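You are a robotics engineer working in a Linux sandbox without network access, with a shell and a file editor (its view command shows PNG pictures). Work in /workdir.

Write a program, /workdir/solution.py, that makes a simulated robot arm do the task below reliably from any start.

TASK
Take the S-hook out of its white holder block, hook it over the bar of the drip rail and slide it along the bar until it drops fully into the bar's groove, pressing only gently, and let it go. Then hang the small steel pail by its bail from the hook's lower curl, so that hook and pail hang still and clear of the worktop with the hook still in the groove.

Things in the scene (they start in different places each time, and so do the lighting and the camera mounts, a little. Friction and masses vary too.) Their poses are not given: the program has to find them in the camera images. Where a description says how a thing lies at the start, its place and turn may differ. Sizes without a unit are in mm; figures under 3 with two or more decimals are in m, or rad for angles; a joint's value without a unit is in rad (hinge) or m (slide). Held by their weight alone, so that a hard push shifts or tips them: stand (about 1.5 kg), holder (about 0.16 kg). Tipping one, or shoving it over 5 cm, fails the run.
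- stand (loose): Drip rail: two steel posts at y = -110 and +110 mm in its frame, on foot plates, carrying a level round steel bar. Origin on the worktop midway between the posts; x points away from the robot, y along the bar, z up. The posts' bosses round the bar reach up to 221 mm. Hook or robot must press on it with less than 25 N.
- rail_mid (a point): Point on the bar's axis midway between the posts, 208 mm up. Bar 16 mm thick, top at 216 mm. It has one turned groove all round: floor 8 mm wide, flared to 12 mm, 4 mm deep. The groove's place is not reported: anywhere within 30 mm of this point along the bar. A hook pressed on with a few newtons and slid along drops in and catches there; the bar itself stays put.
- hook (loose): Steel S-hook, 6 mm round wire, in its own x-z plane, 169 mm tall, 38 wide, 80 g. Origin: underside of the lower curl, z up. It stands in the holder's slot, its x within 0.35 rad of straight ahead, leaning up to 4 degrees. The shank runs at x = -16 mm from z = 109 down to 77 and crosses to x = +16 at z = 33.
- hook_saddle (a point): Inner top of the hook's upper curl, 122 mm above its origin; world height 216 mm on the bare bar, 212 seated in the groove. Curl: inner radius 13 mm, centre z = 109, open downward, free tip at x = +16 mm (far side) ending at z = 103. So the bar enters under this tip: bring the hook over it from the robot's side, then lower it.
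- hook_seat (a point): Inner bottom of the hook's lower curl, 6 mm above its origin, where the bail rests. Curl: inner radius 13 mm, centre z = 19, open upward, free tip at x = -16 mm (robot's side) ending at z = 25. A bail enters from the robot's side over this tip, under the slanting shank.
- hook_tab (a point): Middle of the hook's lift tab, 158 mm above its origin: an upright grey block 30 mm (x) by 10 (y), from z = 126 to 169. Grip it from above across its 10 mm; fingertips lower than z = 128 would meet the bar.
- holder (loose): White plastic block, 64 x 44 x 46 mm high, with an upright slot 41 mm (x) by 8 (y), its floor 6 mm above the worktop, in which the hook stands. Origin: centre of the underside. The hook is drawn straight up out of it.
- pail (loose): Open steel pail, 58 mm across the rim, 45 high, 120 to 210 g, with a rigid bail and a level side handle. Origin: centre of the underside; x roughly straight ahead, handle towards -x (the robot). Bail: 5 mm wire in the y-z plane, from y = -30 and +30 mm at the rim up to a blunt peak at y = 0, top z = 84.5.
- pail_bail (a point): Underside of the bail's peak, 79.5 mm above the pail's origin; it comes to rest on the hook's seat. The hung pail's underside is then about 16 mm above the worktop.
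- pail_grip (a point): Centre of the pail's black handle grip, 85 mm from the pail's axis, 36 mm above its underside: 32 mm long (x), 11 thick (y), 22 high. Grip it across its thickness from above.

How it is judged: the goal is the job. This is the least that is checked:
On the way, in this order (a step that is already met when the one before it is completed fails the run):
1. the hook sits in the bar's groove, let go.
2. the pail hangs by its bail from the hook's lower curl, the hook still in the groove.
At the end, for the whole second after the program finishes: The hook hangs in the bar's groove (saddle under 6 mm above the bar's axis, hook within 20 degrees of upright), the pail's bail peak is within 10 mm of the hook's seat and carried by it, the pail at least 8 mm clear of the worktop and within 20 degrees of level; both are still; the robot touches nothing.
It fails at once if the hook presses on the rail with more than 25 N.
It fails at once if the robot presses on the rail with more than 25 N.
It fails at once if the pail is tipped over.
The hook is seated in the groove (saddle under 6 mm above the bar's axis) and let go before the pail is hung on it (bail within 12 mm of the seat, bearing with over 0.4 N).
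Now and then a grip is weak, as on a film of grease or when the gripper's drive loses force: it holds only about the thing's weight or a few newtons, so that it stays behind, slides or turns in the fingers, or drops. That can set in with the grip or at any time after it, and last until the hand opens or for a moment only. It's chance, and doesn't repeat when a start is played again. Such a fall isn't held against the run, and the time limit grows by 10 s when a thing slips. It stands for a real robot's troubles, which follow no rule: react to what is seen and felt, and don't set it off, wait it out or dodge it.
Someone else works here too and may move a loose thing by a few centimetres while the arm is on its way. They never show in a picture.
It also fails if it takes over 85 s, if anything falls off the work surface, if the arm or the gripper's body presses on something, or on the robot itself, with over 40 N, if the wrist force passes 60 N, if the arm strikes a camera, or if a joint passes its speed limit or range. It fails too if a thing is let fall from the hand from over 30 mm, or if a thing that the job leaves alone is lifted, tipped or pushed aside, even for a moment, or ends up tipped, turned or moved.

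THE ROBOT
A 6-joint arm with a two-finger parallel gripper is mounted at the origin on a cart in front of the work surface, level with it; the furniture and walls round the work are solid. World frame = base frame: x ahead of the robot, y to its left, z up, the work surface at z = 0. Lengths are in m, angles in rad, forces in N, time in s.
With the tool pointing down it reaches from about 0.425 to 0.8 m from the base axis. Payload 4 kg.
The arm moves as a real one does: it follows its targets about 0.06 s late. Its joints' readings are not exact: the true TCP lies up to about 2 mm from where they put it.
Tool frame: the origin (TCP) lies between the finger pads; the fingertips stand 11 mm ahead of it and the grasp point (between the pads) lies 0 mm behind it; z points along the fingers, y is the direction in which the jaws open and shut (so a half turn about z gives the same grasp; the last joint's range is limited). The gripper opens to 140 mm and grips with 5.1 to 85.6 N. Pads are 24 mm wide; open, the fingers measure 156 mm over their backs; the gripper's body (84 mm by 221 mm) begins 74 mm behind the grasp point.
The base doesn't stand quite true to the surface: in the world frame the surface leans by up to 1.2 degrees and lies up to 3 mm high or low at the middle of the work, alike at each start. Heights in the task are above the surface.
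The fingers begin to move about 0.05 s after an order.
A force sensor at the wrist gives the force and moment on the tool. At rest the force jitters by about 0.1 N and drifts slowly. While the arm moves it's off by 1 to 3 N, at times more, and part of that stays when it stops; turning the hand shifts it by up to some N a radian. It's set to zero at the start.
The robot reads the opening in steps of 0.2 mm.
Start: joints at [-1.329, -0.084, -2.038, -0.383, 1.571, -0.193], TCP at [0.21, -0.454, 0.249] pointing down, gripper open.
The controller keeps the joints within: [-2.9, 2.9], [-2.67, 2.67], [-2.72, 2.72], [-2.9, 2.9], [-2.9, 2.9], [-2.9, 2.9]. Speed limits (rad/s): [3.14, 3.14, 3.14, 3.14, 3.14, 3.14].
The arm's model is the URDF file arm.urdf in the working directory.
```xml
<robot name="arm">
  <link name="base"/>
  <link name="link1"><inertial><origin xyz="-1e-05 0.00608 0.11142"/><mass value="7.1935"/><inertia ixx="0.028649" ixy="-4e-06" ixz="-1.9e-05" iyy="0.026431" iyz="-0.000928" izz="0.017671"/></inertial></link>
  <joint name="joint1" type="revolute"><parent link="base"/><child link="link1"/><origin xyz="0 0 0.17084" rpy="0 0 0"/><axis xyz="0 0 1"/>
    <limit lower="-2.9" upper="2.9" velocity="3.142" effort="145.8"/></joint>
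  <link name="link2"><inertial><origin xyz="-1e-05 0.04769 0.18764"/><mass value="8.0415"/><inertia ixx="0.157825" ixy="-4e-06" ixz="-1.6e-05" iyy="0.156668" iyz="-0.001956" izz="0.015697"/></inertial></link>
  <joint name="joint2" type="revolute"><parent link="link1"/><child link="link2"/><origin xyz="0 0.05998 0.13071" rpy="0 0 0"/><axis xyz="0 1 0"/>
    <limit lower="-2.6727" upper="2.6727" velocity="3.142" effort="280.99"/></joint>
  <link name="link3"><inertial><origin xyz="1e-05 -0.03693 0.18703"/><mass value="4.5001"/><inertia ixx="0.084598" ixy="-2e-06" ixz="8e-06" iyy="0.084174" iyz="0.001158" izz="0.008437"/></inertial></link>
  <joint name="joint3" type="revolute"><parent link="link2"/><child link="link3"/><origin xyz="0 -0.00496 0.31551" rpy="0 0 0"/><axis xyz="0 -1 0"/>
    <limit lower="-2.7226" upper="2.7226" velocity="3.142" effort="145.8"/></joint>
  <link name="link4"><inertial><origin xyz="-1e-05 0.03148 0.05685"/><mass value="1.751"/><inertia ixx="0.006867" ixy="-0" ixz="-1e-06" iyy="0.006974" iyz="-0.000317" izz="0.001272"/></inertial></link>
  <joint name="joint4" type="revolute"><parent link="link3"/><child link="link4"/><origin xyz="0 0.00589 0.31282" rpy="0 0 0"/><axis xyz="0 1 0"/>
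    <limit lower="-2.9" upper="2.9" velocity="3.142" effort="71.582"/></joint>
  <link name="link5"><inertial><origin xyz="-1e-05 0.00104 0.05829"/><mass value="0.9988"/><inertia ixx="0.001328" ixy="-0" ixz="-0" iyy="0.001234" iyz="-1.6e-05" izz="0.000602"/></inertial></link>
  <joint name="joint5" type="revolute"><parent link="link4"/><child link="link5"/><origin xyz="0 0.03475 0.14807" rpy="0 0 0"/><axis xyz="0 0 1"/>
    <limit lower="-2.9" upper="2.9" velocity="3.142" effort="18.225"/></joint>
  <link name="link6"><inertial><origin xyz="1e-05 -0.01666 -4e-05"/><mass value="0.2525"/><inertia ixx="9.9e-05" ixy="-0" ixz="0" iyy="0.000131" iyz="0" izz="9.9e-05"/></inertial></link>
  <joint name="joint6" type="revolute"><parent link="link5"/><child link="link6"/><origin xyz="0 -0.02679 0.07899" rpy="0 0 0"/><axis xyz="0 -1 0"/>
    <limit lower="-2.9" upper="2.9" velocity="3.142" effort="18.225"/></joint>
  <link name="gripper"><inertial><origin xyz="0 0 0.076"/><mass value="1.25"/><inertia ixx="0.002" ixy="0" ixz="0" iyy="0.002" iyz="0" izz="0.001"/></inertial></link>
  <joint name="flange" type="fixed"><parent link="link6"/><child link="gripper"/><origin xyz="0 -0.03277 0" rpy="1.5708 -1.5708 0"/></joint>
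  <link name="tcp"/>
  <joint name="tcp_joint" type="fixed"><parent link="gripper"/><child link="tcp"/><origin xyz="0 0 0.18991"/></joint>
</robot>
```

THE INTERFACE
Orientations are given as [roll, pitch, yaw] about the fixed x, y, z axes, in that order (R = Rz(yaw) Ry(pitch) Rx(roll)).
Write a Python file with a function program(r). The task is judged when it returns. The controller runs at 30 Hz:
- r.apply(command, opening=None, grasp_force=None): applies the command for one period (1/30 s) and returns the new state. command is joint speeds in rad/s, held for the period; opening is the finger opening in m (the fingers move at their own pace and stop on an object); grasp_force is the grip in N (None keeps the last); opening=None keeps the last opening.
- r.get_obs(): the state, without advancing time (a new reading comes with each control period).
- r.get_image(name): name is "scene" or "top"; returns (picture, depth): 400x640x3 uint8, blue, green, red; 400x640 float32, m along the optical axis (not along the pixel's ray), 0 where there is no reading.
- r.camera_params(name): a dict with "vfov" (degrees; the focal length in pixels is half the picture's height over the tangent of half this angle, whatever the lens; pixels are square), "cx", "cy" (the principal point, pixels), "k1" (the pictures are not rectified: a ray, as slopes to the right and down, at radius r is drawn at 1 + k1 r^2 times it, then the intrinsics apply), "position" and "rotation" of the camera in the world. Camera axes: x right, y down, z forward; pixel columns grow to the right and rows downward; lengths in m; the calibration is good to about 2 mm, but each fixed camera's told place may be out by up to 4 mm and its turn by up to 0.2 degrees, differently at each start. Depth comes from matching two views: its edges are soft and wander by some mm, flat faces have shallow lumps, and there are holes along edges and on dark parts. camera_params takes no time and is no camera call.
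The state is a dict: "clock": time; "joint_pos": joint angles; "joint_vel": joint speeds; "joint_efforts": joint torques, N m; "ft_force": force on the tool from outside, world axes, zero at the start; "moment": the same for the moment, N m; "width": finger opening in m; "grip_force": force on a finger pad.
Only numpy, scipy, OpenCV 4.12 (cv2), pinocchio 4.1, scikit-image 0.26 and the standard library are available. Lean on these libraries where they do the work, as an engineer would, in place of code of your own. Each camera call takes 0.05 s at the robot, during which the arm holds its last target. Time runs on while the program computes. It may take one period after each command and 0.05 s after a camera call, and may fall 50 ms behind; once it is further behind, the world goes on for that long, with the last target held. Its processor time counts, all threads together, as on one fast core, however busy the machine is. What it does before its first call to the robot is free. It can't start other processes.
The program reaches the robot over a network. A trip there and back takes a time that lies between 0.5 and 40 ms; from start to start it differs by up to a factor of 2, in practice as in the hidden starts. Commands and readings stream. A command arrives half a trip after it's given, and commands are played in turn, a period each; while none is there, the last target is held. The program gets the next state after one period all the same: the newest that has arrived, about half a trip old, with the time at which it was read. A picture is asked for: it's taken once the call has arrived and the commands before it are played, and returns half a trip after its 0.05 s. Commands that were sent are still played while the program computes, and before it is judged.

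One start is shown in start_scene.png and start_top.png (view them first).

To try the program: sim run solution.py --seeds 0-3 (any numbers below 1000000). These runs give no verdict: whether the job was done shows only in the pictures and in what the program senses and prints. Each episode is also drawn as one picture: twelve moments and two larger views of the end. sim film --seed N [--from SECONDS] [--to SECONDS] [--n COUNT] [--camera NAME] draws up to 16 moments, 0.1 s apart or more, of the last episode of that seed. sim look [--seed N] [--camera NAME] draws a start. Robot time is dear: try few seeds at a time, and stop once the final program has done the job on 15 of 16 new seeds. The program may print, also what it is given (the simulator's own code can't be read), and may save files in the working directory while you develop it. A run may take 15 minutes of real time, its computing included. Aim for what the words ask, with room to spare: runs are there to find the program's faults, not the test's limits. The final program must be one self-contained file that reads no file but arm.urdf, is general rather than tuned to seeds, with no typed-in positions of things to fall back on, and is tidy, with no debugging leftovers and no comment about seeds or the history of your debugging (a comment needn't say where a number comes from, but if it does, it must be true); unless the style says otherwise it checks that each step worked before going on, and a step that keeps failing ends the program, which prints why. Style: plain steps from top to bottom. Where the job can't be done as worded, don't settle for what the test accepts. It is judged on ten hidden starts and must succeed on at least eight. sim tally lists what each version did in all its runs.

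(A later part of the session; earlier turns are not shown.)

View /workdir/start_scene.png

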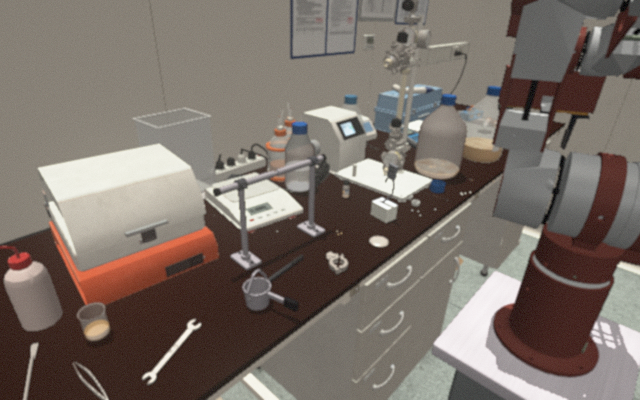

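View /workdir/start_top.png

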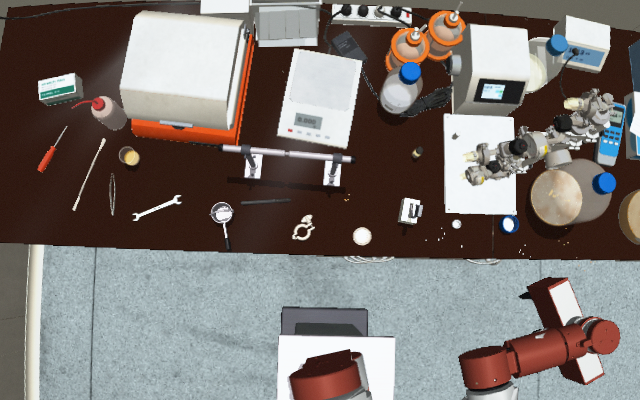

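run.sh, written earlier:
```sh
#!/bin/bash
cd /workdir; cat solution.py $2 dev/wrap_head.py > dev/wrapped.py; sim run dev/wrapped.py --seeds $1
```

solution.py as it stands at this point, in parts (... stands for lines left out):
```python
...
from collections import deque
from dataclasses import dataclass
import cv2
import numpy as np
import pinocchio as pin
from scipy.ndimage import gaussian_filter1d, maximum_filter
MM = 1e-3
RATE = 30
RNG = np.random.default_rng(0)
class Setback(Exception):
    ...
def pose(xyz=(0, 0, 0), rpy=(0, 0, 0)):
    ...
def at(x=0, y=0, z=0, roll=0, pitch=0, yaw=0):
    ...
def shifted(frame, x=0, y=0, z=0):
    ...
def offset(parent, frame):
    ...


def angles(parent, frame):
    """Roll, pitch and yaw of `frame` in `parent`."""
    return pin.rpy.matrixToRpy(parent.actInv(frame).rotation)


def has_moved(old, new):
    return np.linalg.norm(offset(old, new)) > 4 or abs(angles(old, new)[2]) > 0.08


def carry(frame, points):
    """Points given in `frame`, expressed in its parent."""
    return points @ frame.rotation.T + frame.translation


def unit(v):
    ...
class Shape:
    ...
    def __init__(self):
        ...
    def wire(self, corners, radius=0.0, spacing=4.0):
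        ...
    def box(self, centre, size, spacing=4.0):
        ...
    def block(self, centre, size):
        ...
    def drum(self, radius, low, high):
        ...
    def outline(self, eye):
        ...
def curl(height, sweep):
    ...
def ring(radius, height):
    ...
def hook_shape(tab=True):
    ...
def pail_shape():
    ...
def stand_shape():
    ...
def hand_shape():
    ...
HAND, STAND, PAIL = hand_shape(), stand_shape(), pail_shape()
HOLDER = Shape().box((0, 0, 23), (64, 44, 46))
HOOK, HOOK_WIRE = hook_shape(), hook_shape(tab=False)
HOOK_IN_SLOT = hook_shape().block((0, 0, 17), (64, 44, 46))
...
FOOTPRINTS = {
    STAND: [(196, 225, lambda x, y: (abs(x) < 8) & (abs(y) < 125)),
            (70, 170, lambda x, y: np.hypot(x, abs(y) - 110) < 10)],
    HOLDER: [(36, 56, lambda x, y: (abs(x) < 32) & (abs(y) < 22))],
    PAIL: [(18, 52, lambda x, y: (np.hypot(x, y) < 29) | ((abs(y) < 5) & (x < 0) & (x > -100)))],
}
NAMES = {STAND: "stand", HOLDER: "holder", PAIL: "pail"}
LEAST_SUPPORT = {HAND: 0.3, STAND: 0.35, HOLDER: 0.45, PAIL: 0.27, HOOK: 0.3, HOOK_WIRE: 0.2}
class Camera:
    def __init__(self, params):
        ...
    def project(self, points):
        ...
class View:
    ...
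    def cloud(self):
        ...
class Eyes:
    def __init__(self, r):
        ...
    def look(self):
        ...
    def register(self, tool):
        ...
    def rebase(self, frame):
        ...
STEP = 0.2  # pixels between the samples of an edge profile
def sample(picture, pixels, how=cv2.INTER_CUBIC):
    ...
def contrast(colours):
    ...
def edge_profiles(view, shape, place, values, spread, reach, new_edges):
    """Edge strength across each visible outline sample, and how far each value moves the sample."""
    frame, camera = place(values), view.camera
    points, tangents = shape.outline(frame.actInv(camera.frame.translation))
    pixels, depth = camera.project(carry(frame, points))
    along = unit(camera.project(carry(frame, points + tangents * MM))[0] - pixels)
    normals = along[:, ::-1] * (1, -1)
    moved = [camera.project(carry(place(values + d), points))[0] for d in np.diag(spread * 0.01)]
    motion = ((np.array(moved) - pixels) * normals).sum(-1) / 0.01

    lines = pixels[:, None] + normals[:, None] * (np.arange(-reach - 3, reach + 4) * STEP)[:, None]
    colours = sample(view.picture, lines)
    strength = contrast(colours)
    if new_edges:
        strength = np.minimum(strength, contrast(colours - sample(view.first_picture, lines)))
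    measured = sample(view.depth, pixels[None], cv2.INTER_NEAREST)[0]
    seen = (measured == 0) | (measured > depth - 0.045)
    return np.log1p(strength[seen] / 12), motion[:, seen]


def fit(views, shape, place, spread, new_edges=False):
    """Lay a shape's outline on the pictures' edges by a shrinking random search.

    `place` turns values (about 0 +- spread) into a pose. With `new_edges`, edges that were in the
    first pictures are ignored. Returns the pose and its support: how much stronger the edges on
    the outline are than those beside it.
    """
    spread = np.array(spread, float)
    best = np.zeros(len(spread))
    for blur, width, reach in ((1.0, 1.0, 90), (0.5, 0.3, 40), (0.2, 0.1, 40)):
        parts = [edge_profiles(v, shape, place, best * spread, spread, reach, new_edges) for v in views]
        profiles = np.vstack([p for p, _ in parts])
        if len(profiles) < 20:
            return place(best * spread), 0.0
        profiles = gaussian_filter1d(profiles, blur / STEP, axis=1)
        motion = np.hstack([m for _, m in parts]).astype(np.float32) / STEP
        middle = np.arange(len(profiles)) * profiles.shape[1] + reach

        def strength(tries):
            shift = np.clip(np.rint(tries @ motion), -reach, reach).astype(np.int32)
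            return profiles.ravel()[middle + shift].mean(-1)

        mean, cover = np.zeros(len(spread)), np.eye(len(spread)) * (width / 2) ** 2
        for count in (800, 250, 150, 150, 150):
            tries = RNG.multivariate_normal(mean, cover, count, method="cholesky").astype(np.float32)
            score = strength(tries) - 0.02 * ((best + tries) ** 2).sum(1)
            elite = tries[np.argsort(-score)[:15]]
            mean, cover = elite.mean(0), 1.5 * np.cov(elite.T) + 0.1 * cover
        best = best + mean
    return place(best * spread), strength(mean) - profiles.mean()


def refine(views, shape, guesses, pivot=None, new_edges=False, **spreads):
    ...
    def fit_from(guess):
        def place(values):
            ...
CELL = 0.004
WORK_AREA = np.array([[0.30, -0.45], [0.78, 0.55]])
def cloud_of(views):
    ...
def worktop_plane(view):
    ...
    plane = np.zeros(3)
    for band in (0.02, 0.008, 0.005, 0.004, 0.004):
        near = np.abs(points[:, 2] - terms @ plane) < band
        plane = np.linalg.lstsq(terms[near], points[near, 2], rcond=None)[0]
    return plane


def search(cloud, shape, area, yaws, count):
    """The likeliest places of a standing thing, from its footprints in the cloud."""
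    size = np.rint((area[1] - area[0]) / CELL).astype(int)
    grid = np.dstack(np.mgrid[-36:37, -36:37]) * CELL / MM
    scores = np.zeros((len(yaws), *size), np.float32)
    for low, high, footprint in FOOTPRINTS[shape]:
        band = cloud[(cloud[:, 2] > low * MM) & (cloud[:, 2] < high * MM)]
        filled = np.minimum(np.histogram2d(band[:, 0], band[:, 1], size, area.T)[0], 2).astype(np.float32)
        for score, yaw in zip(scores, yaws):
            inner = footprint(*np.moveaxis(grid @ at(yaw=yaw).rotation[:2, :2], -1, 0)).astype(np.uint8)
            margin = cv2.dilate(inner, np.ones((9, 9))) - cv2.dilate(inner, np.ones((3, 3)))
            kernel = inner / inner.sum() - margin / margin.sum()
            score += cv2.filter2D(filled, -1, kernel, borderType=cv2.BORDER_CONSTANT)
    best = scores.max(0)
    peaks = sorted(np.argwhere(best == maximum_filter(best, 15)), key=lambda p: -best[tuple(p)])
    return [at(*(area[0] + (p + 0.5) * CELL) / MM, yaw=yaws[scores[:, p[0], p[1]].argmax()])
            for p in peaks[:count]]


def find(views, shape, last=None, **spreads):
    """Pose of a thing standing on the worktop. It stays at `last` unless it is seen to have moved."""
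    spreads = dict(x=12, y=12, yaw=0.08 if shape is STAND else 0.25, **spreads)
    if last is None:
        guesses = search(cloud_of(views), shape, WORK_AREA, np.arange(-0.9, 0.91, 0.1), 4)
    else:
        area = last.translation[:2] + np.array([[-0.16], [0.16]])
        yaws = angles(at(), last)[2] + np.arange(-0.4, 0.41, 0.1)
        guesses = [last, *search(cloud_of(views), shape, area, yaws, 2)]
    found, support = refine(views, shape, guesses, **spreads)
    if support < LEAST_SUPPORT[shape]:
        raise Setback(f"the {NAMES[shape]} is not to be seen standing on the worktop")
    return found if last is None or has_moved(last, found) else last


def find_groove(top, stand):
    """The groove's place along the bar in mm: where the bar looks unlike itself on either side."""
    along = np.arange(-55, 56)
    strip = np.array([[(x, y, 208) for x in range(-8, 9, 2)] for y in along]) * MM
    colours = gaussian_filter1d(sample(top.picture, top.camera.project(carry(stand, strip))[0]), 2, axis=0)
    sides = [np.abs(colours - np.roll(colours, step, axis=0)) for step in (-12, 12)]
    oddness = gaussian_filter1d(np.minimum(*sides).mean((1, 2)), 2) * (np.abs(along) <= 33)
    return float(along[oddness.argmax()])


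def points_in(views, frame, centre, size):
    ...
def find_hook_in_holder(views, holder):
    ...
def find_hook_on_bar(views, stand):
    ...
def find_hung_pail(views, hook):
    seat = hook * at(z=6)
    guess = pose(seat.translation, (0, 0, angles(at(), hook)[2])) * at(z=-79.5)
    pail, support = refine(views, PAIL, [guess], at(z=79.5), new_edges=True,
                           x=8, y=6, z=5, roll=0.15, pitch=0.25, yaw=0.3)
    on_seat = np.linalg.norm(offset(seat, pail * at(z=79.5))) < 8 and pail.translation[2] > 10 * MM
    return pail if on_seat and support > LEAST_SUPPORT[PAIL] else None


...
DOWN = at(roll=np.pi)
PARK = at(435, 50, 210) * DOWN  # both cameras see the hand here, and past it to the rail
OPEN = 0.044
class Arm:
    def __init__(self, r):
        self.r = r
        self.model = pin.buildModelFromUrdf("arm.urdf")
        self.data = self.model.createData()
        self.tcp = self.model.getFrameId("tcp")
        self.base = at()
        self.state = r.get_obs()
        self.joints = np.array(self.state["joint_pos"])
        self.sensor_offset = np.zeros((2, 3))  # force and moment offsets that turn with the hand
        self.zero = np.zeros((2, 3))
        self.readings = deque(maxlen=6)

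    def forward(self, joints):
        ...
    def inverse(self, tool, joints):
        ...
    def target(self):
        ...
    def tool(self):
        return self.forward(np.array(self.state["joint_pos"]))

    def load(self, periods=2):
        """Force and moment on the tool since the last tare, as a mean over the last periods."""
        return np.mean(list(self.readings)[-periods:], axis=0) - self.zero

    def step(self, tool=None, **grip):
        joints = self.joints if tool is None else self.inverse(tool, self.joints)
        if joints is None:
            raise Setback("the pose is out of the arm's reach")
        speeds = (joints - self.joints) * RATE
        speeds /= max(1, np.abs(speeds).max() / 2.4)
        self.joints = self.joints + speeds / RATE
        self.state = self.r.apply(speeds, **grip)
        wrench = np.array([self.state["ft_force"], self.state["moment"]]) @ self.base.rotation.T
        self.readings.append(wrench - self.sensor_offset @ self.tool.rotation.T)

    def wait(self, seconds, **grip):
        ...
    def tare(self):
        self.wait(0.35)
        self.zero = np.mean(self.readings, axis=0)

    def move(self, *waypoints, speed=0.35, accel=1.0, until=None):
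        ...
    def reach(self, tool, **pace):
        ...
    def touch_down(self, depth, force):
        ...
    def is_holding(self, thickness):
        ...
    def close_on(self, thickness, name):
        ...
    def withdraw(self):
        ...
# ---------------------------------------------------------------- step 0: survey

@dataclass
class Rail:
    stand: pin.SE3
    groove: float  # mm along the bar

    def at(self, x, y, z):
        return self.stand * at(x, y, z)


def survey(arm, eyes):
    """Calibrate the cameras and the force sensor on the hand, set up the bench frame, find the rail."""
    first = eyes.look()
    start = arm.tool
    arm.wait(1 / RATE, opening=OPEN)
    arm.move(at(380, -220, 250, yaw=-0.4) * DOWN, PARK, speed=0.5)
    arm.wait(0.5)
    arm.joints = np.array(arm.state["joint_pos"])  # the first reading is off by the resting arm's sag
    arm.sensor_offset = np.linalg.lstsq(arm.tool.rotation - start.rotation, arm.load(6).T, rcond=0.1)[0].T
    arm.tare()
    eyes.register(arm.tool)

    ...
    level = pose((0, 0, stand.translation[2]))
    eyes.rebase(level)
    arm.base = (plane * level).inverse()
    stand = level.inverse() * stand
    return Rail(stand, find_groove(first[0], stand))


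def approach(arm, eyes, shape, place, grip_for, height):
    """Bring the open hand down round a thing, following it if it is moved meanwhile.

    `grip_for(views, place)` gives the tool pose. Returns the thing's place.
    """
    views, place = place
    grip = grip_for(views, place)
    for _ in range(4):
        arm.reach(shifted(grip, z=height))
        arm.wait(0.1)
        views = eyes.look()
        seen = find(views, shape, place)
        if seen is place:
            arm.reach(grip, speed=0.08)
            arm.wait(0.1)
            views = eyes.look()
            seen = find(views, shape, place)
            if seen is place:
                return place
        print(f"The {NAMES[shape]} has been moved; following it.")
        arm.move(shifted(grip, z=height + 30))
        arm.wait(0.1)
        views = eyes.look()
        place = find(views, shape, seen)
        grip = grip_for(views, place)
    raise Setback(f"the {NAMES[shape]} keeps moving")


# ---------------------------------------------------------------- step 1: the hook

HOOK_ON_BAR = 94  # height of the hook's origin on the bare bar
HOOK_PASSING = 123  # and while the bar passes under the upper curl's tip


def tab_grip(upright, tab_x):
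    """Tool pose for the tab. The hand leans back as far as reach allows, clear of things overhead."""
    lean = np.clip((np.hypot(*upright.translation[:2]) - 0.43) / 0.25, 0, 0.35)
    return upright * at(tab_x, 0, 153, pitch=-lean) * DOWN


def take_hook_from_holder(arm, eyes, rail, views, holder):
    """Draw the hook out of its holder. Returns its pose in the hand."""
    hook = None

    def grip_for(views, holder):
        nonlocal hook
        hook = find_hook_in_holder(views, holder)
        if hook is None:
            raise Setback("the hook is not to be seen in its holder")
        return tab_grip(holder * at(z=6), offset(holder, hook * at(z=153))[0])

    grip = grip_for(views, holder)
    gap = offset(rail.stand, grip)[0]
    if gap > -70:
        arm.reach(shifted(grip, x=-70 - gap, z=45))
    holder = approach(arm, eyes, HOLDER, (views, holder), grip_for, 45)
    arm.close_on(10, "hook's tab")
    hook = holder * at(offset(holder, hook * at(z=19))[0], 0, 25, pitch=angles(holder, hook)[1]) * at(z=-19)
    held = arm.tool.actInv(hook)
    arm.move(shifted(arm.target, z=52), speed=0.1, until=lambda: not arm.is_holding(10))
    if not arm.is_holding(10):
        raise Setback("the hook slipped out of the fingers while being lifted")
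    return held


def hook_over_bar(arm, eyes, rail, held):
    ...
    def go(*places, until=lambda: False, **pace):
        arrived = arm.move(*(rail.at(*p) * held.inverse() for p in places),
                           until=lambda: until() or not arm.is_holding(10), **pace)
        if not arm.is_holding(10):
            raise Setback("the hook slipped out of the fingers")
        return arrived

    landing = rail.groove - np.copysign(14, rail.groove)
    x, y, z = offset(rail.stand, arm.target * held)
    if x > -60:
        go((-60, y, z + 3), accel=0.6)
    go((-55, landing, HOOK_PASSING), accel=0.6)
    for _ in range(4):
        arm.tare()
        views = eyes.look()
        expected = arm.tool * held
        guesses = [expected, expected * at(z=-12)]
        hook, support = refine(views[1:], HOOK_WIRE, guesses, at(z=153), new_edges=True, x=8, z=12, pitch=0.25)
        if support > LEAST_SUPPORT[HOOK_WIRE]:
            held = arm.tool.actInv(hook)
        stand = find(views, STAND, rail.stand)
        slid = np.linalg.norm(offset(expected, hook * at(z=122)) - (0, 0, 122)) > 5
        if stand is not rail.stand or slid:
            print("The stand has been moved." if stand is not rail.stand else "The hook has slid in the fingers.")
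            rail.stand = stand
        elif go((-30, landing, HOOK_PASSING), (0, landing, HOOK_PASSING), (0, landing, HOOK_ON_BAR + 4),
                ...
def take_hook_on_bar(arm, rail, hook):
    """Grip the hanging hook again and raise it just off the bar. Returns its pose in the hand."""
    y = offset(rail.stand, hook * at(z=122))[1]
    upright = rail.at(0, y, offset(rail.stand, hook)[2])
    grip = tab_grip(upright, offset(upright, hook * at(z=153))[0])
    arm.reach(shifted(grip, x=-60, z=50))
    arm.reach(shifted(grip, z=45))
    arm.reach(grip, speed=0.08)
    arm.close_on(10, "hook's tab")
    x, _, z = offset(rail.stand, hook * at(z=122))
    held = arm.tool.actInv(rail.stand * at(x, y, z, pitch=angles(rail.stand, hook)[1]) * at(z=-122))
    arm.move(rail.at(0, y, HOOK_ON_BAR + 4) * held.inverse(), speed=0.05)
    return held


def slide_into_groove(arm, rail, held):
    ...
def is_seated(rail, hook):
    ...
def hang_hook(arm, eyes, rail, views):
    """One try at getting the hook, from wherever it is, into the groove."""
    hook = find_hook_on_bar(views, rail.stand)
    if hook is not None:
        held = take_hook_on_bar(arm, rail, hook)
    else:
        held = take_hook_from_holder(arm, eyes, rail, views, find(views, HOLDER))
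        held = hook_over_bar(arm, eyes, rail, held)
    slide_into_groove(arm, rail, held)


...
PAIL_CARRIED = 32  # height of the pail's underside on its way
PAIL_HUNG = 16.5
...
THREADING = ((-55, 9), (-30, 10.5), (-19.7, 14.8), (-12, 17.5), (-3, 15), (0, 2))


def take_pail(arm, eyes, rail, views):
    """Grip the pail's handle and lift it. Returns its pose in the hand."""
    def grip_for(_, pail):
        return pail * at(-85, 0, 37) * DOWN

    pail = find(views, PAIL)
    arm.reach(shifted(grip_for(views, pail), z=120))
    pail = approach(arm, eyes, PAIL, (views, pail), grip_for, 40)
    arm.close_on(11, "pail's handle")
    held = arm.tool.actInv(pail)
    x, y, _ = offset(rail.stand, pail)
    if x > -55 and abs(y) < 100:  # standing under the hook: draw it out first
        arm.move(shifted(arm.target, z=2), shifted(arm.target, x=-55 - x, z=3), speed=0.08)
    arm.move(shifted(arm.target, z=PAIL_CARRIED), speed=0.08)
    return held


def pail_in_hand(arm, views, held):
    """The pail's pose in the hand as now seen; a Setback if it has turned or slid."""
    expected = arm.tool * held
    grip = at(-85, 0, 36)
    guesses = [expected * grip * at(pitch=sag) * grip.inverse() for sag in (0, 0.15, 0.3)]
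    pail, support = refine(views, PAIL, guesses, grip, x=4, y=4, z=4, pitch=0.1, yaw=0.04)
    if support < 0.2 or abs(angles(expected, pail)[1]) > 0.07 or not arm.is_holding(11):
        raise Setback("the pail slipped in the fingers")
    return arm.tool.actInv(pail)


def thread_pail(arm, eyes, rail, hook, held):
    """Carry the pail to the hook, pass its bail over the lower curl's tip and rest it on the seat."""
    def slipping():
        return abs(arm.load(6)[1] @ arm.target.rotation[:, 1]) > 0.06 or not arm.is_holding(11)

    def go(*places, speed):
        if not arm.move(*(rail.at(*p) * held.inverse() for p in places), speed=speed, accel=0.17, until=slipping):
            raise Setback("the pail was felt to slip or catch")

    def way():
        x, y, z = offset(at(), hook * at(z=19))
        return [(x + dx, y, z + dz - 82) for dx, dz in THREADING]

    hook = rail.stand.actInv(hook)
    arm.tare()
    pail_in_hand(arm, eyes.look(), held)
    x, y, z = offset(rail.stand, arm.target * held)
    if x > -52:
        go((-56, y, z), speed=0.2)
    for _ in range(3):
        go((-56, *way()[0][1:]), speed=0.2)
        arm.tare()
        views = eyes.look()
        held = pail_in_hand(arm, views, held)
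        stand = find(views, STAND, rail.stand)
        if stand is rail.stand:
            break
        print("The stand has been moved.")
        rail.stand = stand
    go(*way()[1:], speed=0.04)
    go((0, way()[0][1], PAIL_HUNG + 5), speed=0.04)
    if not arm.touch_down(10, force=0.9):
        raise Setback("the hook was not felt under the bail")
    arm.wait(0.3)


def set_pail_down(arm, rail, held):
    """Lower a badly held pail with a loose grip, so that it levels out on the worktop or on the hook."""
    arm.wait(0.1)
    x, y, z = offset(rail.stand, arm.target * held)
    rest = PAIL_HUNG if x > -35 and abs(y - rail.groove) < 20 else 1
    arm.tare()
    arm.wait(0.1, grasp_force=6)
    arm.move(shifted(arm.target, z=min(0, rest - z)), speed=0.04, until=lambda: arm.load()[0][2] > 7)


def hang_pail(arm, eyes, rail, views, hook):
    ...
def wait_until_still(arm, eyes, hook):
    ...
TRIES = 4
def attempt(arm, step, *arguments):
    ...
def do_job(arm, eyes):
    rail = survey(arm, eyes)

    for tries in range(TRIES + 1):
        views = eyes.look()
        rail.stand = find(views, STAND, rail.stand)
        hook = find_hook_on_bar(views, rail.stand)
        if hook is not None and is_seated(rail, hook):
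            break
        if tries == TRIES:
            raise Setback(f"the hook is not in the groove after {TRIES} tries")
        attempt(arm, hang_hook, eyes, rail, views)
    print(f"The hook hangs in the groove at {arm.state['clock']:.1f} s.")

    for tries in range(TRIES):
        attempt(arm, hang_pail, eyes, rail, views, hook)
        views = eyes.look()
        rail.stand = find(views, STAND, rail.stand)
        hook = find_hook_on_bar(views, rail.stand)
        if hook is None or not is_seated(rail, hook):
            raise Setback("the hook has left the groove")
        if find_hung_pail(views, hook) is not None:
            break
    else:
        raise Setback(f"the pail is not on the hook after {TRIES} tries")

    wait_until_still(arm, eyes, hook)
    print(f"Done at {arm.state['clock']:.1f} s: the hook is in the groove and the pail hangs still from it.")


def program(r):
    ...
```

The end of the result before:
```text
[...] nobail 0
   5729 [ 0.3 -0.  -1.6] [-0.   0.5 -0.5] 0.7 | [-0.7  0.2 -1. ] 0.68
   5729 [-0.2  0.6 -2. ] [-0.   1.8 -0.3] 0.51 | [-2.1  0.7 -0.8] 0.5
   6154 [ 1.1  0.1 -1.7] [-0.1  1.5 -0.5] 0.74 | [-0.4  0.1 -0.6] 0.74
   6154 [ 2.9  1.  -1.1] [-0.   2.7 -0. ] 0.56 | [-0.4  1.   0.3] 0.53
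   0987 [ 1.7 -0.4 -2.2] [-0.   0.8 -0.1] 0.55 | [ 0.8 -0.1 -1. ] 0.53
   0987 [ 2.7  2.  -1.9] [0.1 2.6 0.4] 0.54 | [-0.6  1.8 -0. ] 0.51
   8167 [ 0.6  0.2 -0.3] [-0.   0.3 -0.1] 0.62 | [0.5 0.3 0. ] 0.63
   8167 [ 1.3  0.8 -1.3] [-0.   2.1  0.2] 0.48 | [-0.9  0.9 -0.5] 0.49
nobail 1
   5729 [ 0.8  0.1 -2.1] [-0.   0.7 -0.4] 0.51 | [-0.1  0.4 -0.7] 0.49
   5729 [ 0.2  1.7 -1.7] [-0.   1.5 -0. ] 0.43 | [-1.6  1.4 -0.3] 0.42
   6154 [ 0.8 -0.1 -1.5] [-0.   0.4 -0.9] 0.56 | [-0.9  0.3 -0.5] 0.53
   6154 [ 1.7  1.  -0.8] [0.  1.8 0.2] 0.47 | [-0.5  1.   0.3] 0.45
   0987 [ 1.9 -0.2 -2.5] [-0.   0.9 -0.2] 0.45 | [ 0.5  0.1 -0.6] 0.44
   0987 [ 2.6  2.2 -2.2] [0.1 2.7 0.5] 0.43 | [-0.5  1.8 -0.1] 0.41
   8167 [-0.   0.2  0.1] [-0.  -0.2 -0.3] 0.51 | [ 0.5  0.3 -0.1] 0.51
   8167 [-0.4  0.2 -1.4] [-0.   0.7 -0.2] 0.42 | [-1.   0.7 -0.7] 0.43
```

```bash
cd /workdir/dev; python3 show.py 5729 76 88 PAIL,HOOK
```

View /workdir/pics/a.png

View /workdir/pics/p.png

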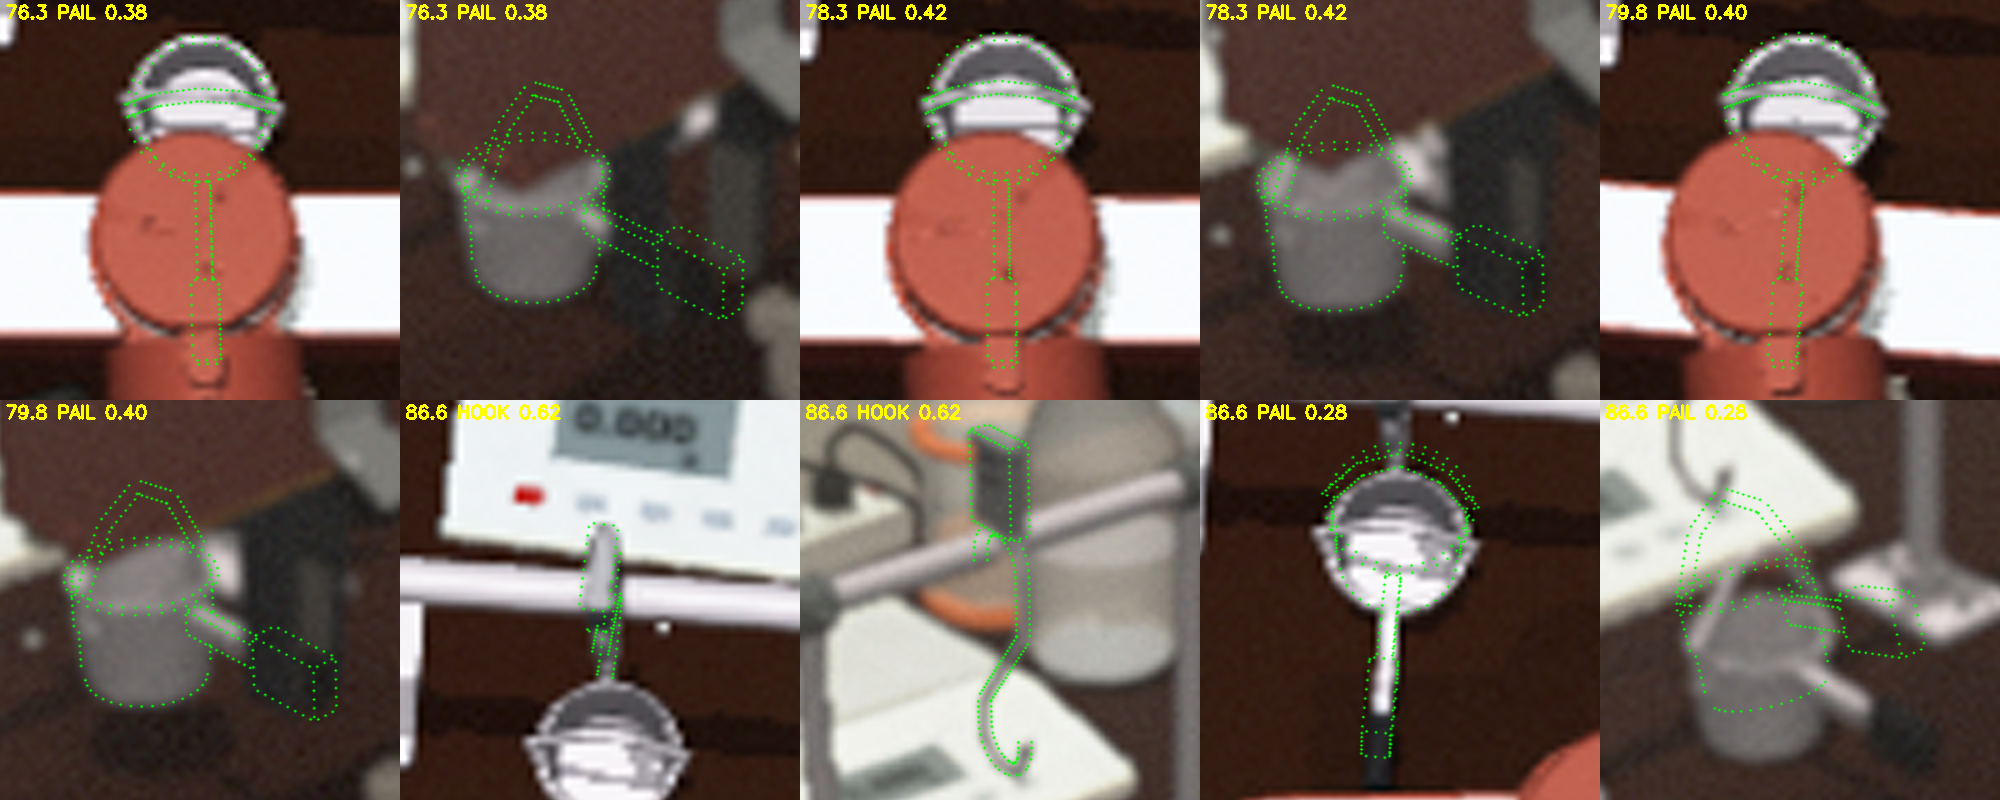

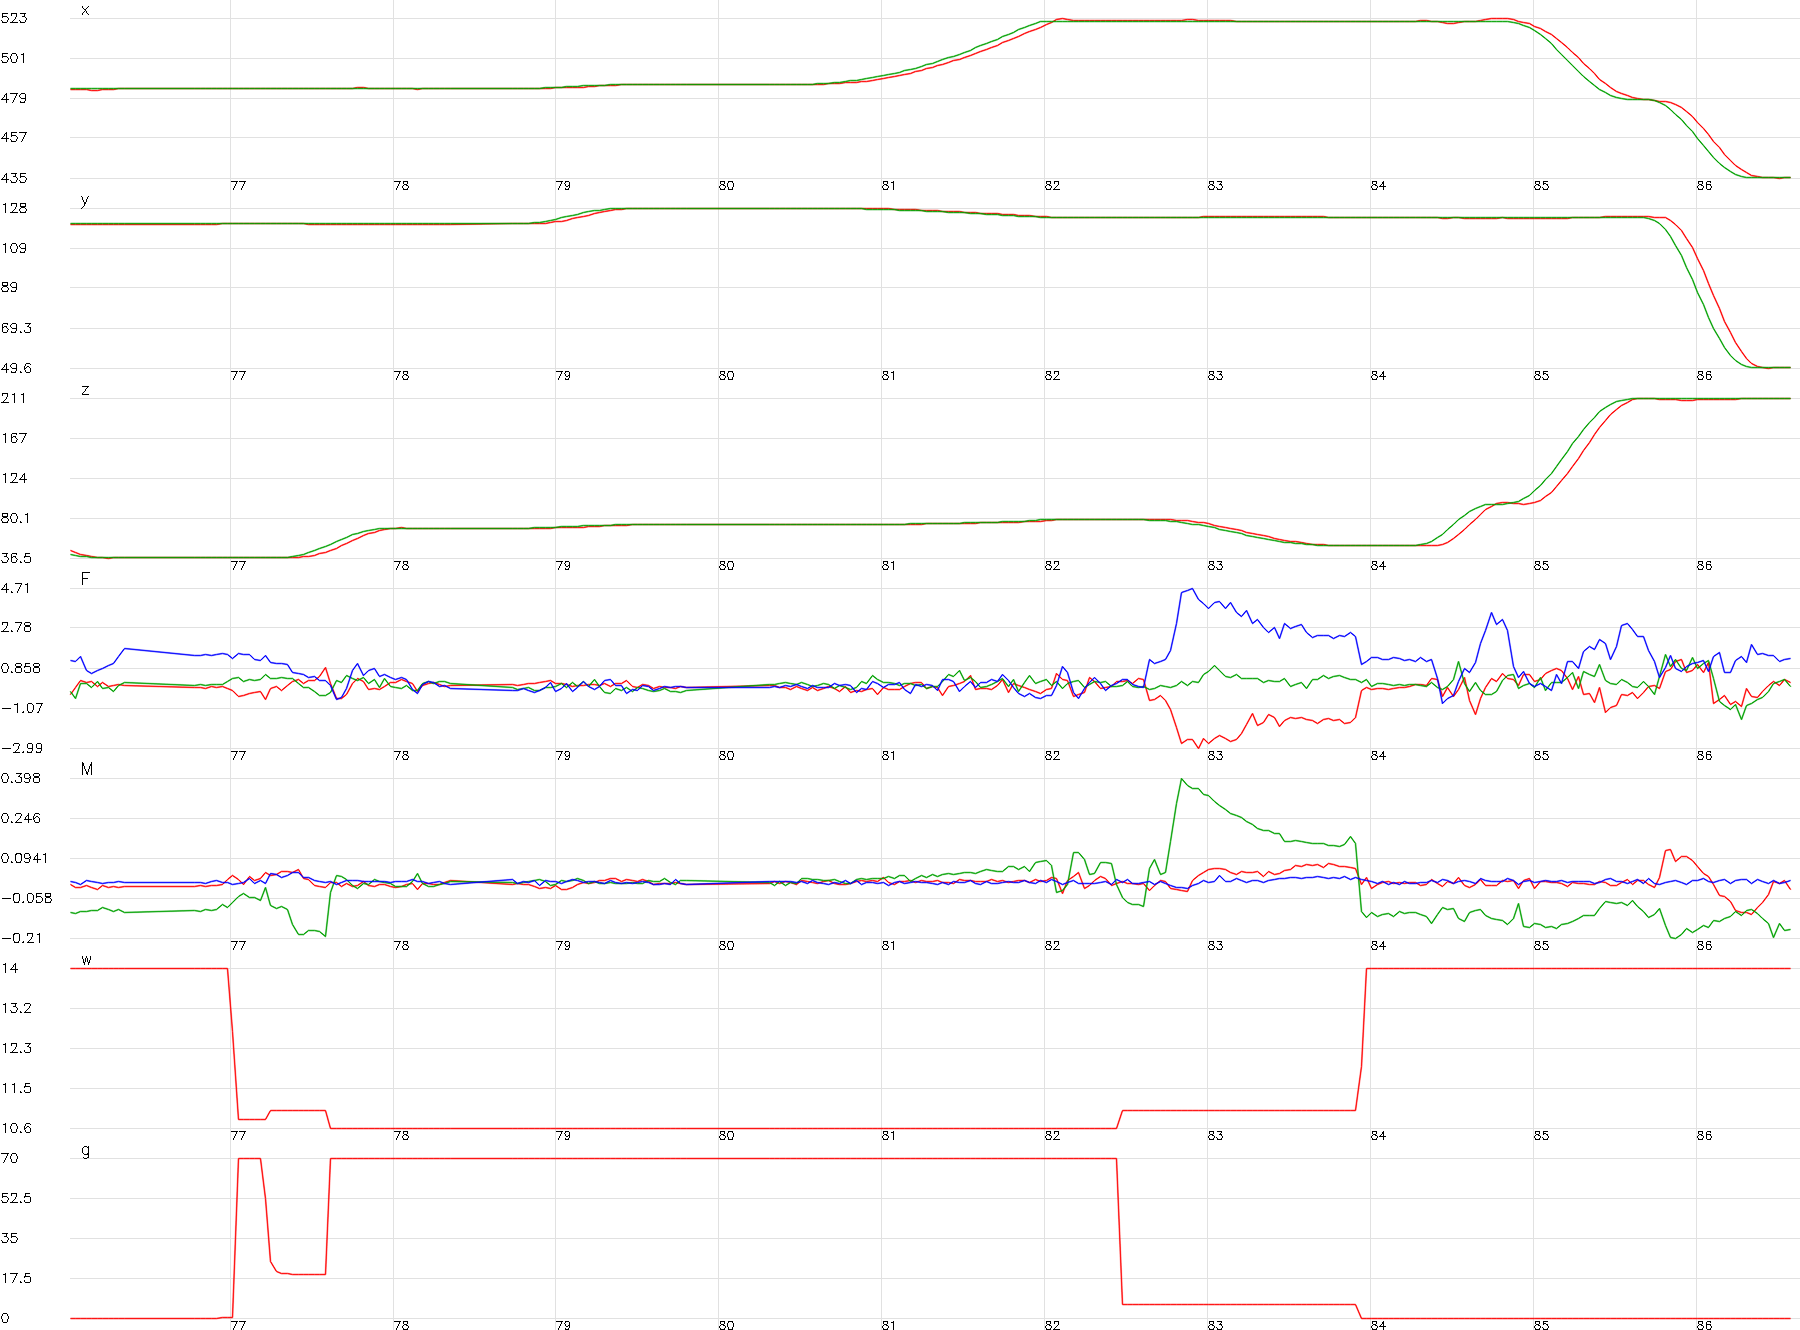

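```bash
cd /workdir; python3 - <<'E'
s=open('solution.py').read()
def rep(a,b):
    global s
    assert s.count(a)==1,(s.count(a),a); s=s.replace(a,b)
def between(a,b,new):
    global s
    i=s.index(a); j=s.index(b,i); s=s[:i]+new+s[j:]
rep('''def has_moved(old, new):
    return np.linalg.norm(offset(old, new)) > 4 or abs(angles(old, new)[2]) > 0.08


''','')
rep('''    return np.log1p(strength[seen] / 12), motion[:, seen]
''','''    return np.log1p(strength[seen] / 12), motion[:, seen], seen
''')
rep('''        profiles = np.vstack([p for p, _ in parts])
        if len(profiles) < 20:
            return place(best * spread), 0.0
        profiles = gaussian_filter1d(profiles, blur / STEP, axis=1)
        motion = np.hstack([m for _, m in parts]).astype(np.float32) / STEP
''','''        profiles, motions, seen = zip(*parts)
        share_seen = np.hstack(seen).mean()
        if share_seen < 0.1:
            return place(best * spread), 0.0
        profiles = gaussian_filter1d(np.vstack(profiles), blur / STEP, axis=1)
        motion = np.hstack(motions).astype(np.float32) / STEP
''')
rep("strength(mean) - profiles.mean()","(strength(mean) - profiles.mean()) * min(1, share_seen / 0.4)")
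rep("the outline are than those beside it.","the outline are than those beside it, marked down if most of the outline is hidden.")
between('def find(views','def find_groove','''def find(views, shape, **spreads):
    """Pose of a thing standing anywhere on the worktop."""
    guesses = search(cloud_of(views), shape, np.arange(-0.9, 0.91, 0.1), 2 if shape is STAND else 4)
    found, support = refine(views, shape, guesses, x=12, y=12, yaw=0.08 if shape is STAND else 0.25, **spreads)
    if support < LEAST_SUPPORT[shape]:
        raise Setback(f"the {NAMES[shape]} is not to be seen standing on the worktop")
    return found


def is_still_at(views, shape, place):
    found, support = refine(views, shape, [place], x=8, y=8, yaw=0.05)
    return support > LEAST_SUPPORT[shape] and np.linalg.norm(offset(place, found)) < (3 if shape is STAND else 5)


''')
rep("def search(cloud, shape, area, yaws, count):","def search(cloud, shape, yaws, count):")
s=s.replace("(area[1] - area[0])","(WORK_AREA[1] - WORK_AREA[0])").replace("size, area.T)[0], 2).astype(np.float32)","size, WORK_AREA.T)[0], 2).astype(np.float32)").replace("(area[0] + (p","(WORK_AREA[0] + (p")
rep('''    on_seat = np.linalg.norm(offset(seat, pail * at(z=79.5))) < 8 and pail.translation[2] > 10 * MM
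    return pail if on_seat and support > LEAST_SUPPORT[PAIL] else None
''','''    on_seat = np.linalg.norm(offset(seat, pail * at(z=79.5))) < 8
    clear_and_level = pail.translation[2] > 10 * MM and pail.rotation[2, 2] > np.cos(0.2)
    return pail if on_seat and clear_and_level and support > LEAST_SUPPORT[PAIL] else None
''')
rep("deque(maxlen=6)","deque(maxlen=20)")
rep("self.zero = np.mean(self.readings, axis=0)","self.zero = self.zero + self.load(6)")
rep('''    def step(self, tool=None''','''    def moment_step(self):
        """How far the moment about the jaws' axis has just jumped; slow drift does not show in it."""
        moments = np.array(self.readings)[:, 1] @ self.target.rotation[:, 1]
        return abs(moments[-6:].mean() - moments[:10].mean())

    def step(self, tool=None''')
rep('''    def at(self, x, y, z):
        return self.stand * at(x, y, z)
''','''    def at(self, x, y, z):
        return self.stand * at(x, y, z)

    def follow(self, views):
        """Find the stand again if it has been moved. True if it had."""
        if is_still_at(views, STAND, self.stand):
            return False
        print("The stand has been moved.")
        self.stand = find(views, STAND)
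        return True
''')
between('def approach(','# ---------------------------------------------------------------- step 1','''def approach(arm, eyes, shape, place, grip, height):
    """Bring the open hand down round a thing, checking on the way that nobody has moved it."""
    for tool, speed in ((shifted(grip, z=height), 0.35), (grip, 0.08)):
        arm.reach(tool, speed=speed)
        arm.wait(0.1)
        if not is_still_at(eyes.look(), shape, place):
            raise Setback(f"the {NAMES[shape]} has been moved")


''')
between('def take_hook_from_holder','    arm.close_on(10','''def take_hook_from_holder(arm, eyes, rail, holder, hook):
    """Draw the hook out of its holder. Returns its pose in the hand."""
    grip = tab_grip(holder * at(z=6), offset(holder, hook * at(z=153))[0])
    gap = offset(rail.stand, grip)[0]
    if gap > -70:  # keep in front of the bar's end on the way
        arm.reach(shifted(grip, x=-70 - gap, z=45))
    approach(arm, eyes, HOLDER, holder, grip, 45)
''')
between('        stand = find(views, STAND, rail.stand)\n        slid','        elif go((-30','''        if np.linalg.norm(offset(expected * at(z=122), arm.tool * held * at(z=122))) > 5:
            print("The hook has slid in the fingers.")
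        elif rail.follow(views):
            pass
''')
rep('''        held = take_hook_from_holder(arm, eyes, rail, views, find(views, HOLDER))
''','''        holder = find(views, HOLDER)
        hook = find_hook_in_holder(views, holder)
        if hook is None: raise Setback("lost hook")
        held = take_hook_from_holder(arm, eyes, rail, holder, hook)
''')
between('    def grip_for(_, pail)','    arm.close_on(11','''    pail = find(views, PAIL)
    grip = pail * at(-85, 0, 37) * DOWN
    arm.reach(shifted(grip, z=120))
    approach(arm, eyes, PAIL, pail, grip, 40)
''')
between('def pail_in_hand','def set_pail_down','''def pail_in_hand(arm, views, held):
    """The pail's pose in the hand as now seen; a Setback if it has turned or dropped."""
    expected = arm.tool * held
    grip = at(-85, 0, 36)
    pail, support = refine(views, PAIL, [expected], x=2, y=4, z=1.5)
    guesses = [expected * grip * at(pitch=sag) * grip.inverse() for sag in (0.15, 0.3, 0.45)]
    sagged, sagged_support = refine(views, PAIL, guesses, grip, x=4, y=4, z=6, pitch=0.1)
    has_sagged = angles(expected, sagged)[1] > 0.06 and sagged_support > support + 0.07
    if has_sagged or support < 0.2 or not arm.is_holding(11):
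        raise Setback("the pail slipped in the fingers")
    return arm.tool.actInv(pail)


def thread_pail(arm, eyes, rail, hook, held):
    """Carry the pail to the hook, pass its bail over the lower curl's tip and rest it on the seat."""
    def upset():
        return arm.moment_step() > 0.055 or not arm.is_holding(11)

    def go(*places, speed):
        """Whenever a slip is felt, stop and look before going on."""
        for _ in range(4):
            ahead = [p for p in places[:-1] if p[0] > offset(rail.stand, arm.target * held)[0]] + [places[-1]]
            if arm.move(*(rail.at(*p) * held.inverse() for p in ahead), speed=speed, accel=0.17, until=upset):
                return
            arm.wait(0.7)
            pail_in_hand(arm, eyes.look(), held)
        raise Setback("the pail keeps catching on something")

    curl_x, curl_y, curl_z = offset(rail.stand, hook * at(z=19))
    way = [(curl_x + x, curl_y, curl_z + z - 82) for x, z in THREADING]
    arm.wait(0.7)
    pail_in_hand(arm, eyes.look(), held)
    x, y, z = offset(rail.stand, arm.target * held)
    if x > -52:  # get in front of the posts first
        go((-56, y, z), speed=0.2)
    for _ in range(3):
        go((-56, curl_y, way[0][2]), speed=0.2)
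        arm.wait(0.3)
        views = eyes.look()
        held = pail_in_hand(arm, views, held)
        if not rail.follow(views):
            break
    go(*way[1:], speed=0.04)
    arm.move(rail.at(0, curl_y, PAIL_HUNG + 5) * held.inverse(), speed=0.03, accel=0.1)
    if not arm.touch_down(10, force=0.9):
        raise Setback("the hook was not felt under the bail")
    arm.wait(0.3)


''')
s=s.replace("rail.stand = find(views, STAND, rail.stand)","rail.follow(views)")
open('solution.py','w').write(s)
E
dev/run.sh 4,7-13
```

```text
seed 4: ran (53.68 s, 1.62 s of it while the program computed)
  peaks (forces smoothed over 0.04 s; joint_speed as a share of its limit): {'wrist_N': 5.27, 'joint_speed': 0.37}
  printed:
    The hook hangs in the groove at 22.6 s.
    Giving up: the pail does not stop swinging.
    LOG 5729
seed 7: ran (57.94 s, 1.76 s of it while the program computed)
  peaks (forces smoothed over 0.04 s; joint_speed as a share of its limit): {'wrist_N': 5.82, 'joint_speed': 0.37}
  printed:
    The hook hangs in the groove at 23.3 s.
    Setback at 31.8 s: the pail slipped in the fingers.
    Done at 56.1 s: the hook is in the groove and the pail hangs still from it.
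    LOG 6255
seed 8: ran (46.75 s, 1.4 s of it while the program computed)
  peaks (forces smoothed over 0.04 s; joint_speed as a share of its limit): {'wrist_N': 4.41, 'joint_speed': 0.37}
  printed:
    The hook hangs in the groove at 23.5 s.
    Done at 45.0 s: the hook is in the groove and the pail hangs still from it.
    LOG 1395
seed 9: ran (48.3 s, 1.53 s of it while the program computed)
  peaks (forces smoothed over 0.04 s; joint_speed as a share of its limit): {'wrist_N': 4.06, 'joint_speed': 0.37}
  printed:
    The hook hangs in the groove at 24.7 s.
    Done at 46.6 s: the hook is in the groove and the pail hangs still from it.
    LOG 5139
seed 10: ran (14.52 s, 1.43 s of it while the program computed)
  peaks (forces smoothed over 0.04 s; joint_speed as a share of its limit): {'wrist_N': 3.43, 'joint_speed': 0.37}
  printed:
    Setback at 3.2 s: the holder is not to be seen standing on the worktop.
    Setback at 6.2 s: the holder is not to be seen standing on the worktop.
    Setback at 8.4 s: the holder is not to be seen standing on the worktop.
    Setback at 10.6 s: the holder is not to be seen standing on the worktop.
    Giving up: the hook is not in the groove after 4 tries.
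    LOG 5867
seed 11: ran (50.42 s, 1.89 s of it while the program computed)
  peaks (forces smoothed over 0.04 s; joint_speed as a share of its limit): {'wrist_N': 5.1, 'joint_speed': 0.39}
  printed:
    The hook hangs in the groove at 24.1 s.
    Setback at 44.7 s: the pail has been moved.
    Giving up: the pail is no longer seen on the hook.
    LOG 3756
seed 12: ran (45.88 s, 1.36 s of it while the program computed)
  peaks (forces smoothed over 0.04 s; joint_speed as a share of its limit): {'wrist_N': 5.46, 'joint_speed': 0.37}
  printed:
    The hook hangs in the groove at 23.2 s.
    Done at 44.2 s: the hook is in the groove and the pail hangs still from it.
    LOG 7743
seed 13: ran (47.78 s, 1.93 s of it while the program computed)
  peaks (forces smoothed over 0.04 s; joint_speed as a share of its limit): {'wrist_N': 4.2, 'joint_speed': 0.37}; upsets: ['stand was moved 32 mm at 4.6 s']
  printed:
    The stand has been moved.
    The hook hangs in the groove at 25.1 s.
    Done at 46.1 s: the hook is in the groove and the pail hangs still from it.
    LOG 0965
seed 4 drawn, picture: /workdir/pics/film_22_4.png
seed 7 drawn, picture: /workdir/pics/film_22_7.png
seed 8 drawn, picture: /workdir/pics/film_22_8.png
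seed 9 drawn, picture: /workdir/pics/film_22_9.png
seed 10 drawn, picture: /workdir/pics/film_22_10.png
seed 11 drawn, picture: /workdir/pics/film_22_11.png
seed 12 drawn, picture: /workdir/pics/film_22_12.png
seed 13 drawn, picture: /workdir/pics/film_22_13.png
8 run
```

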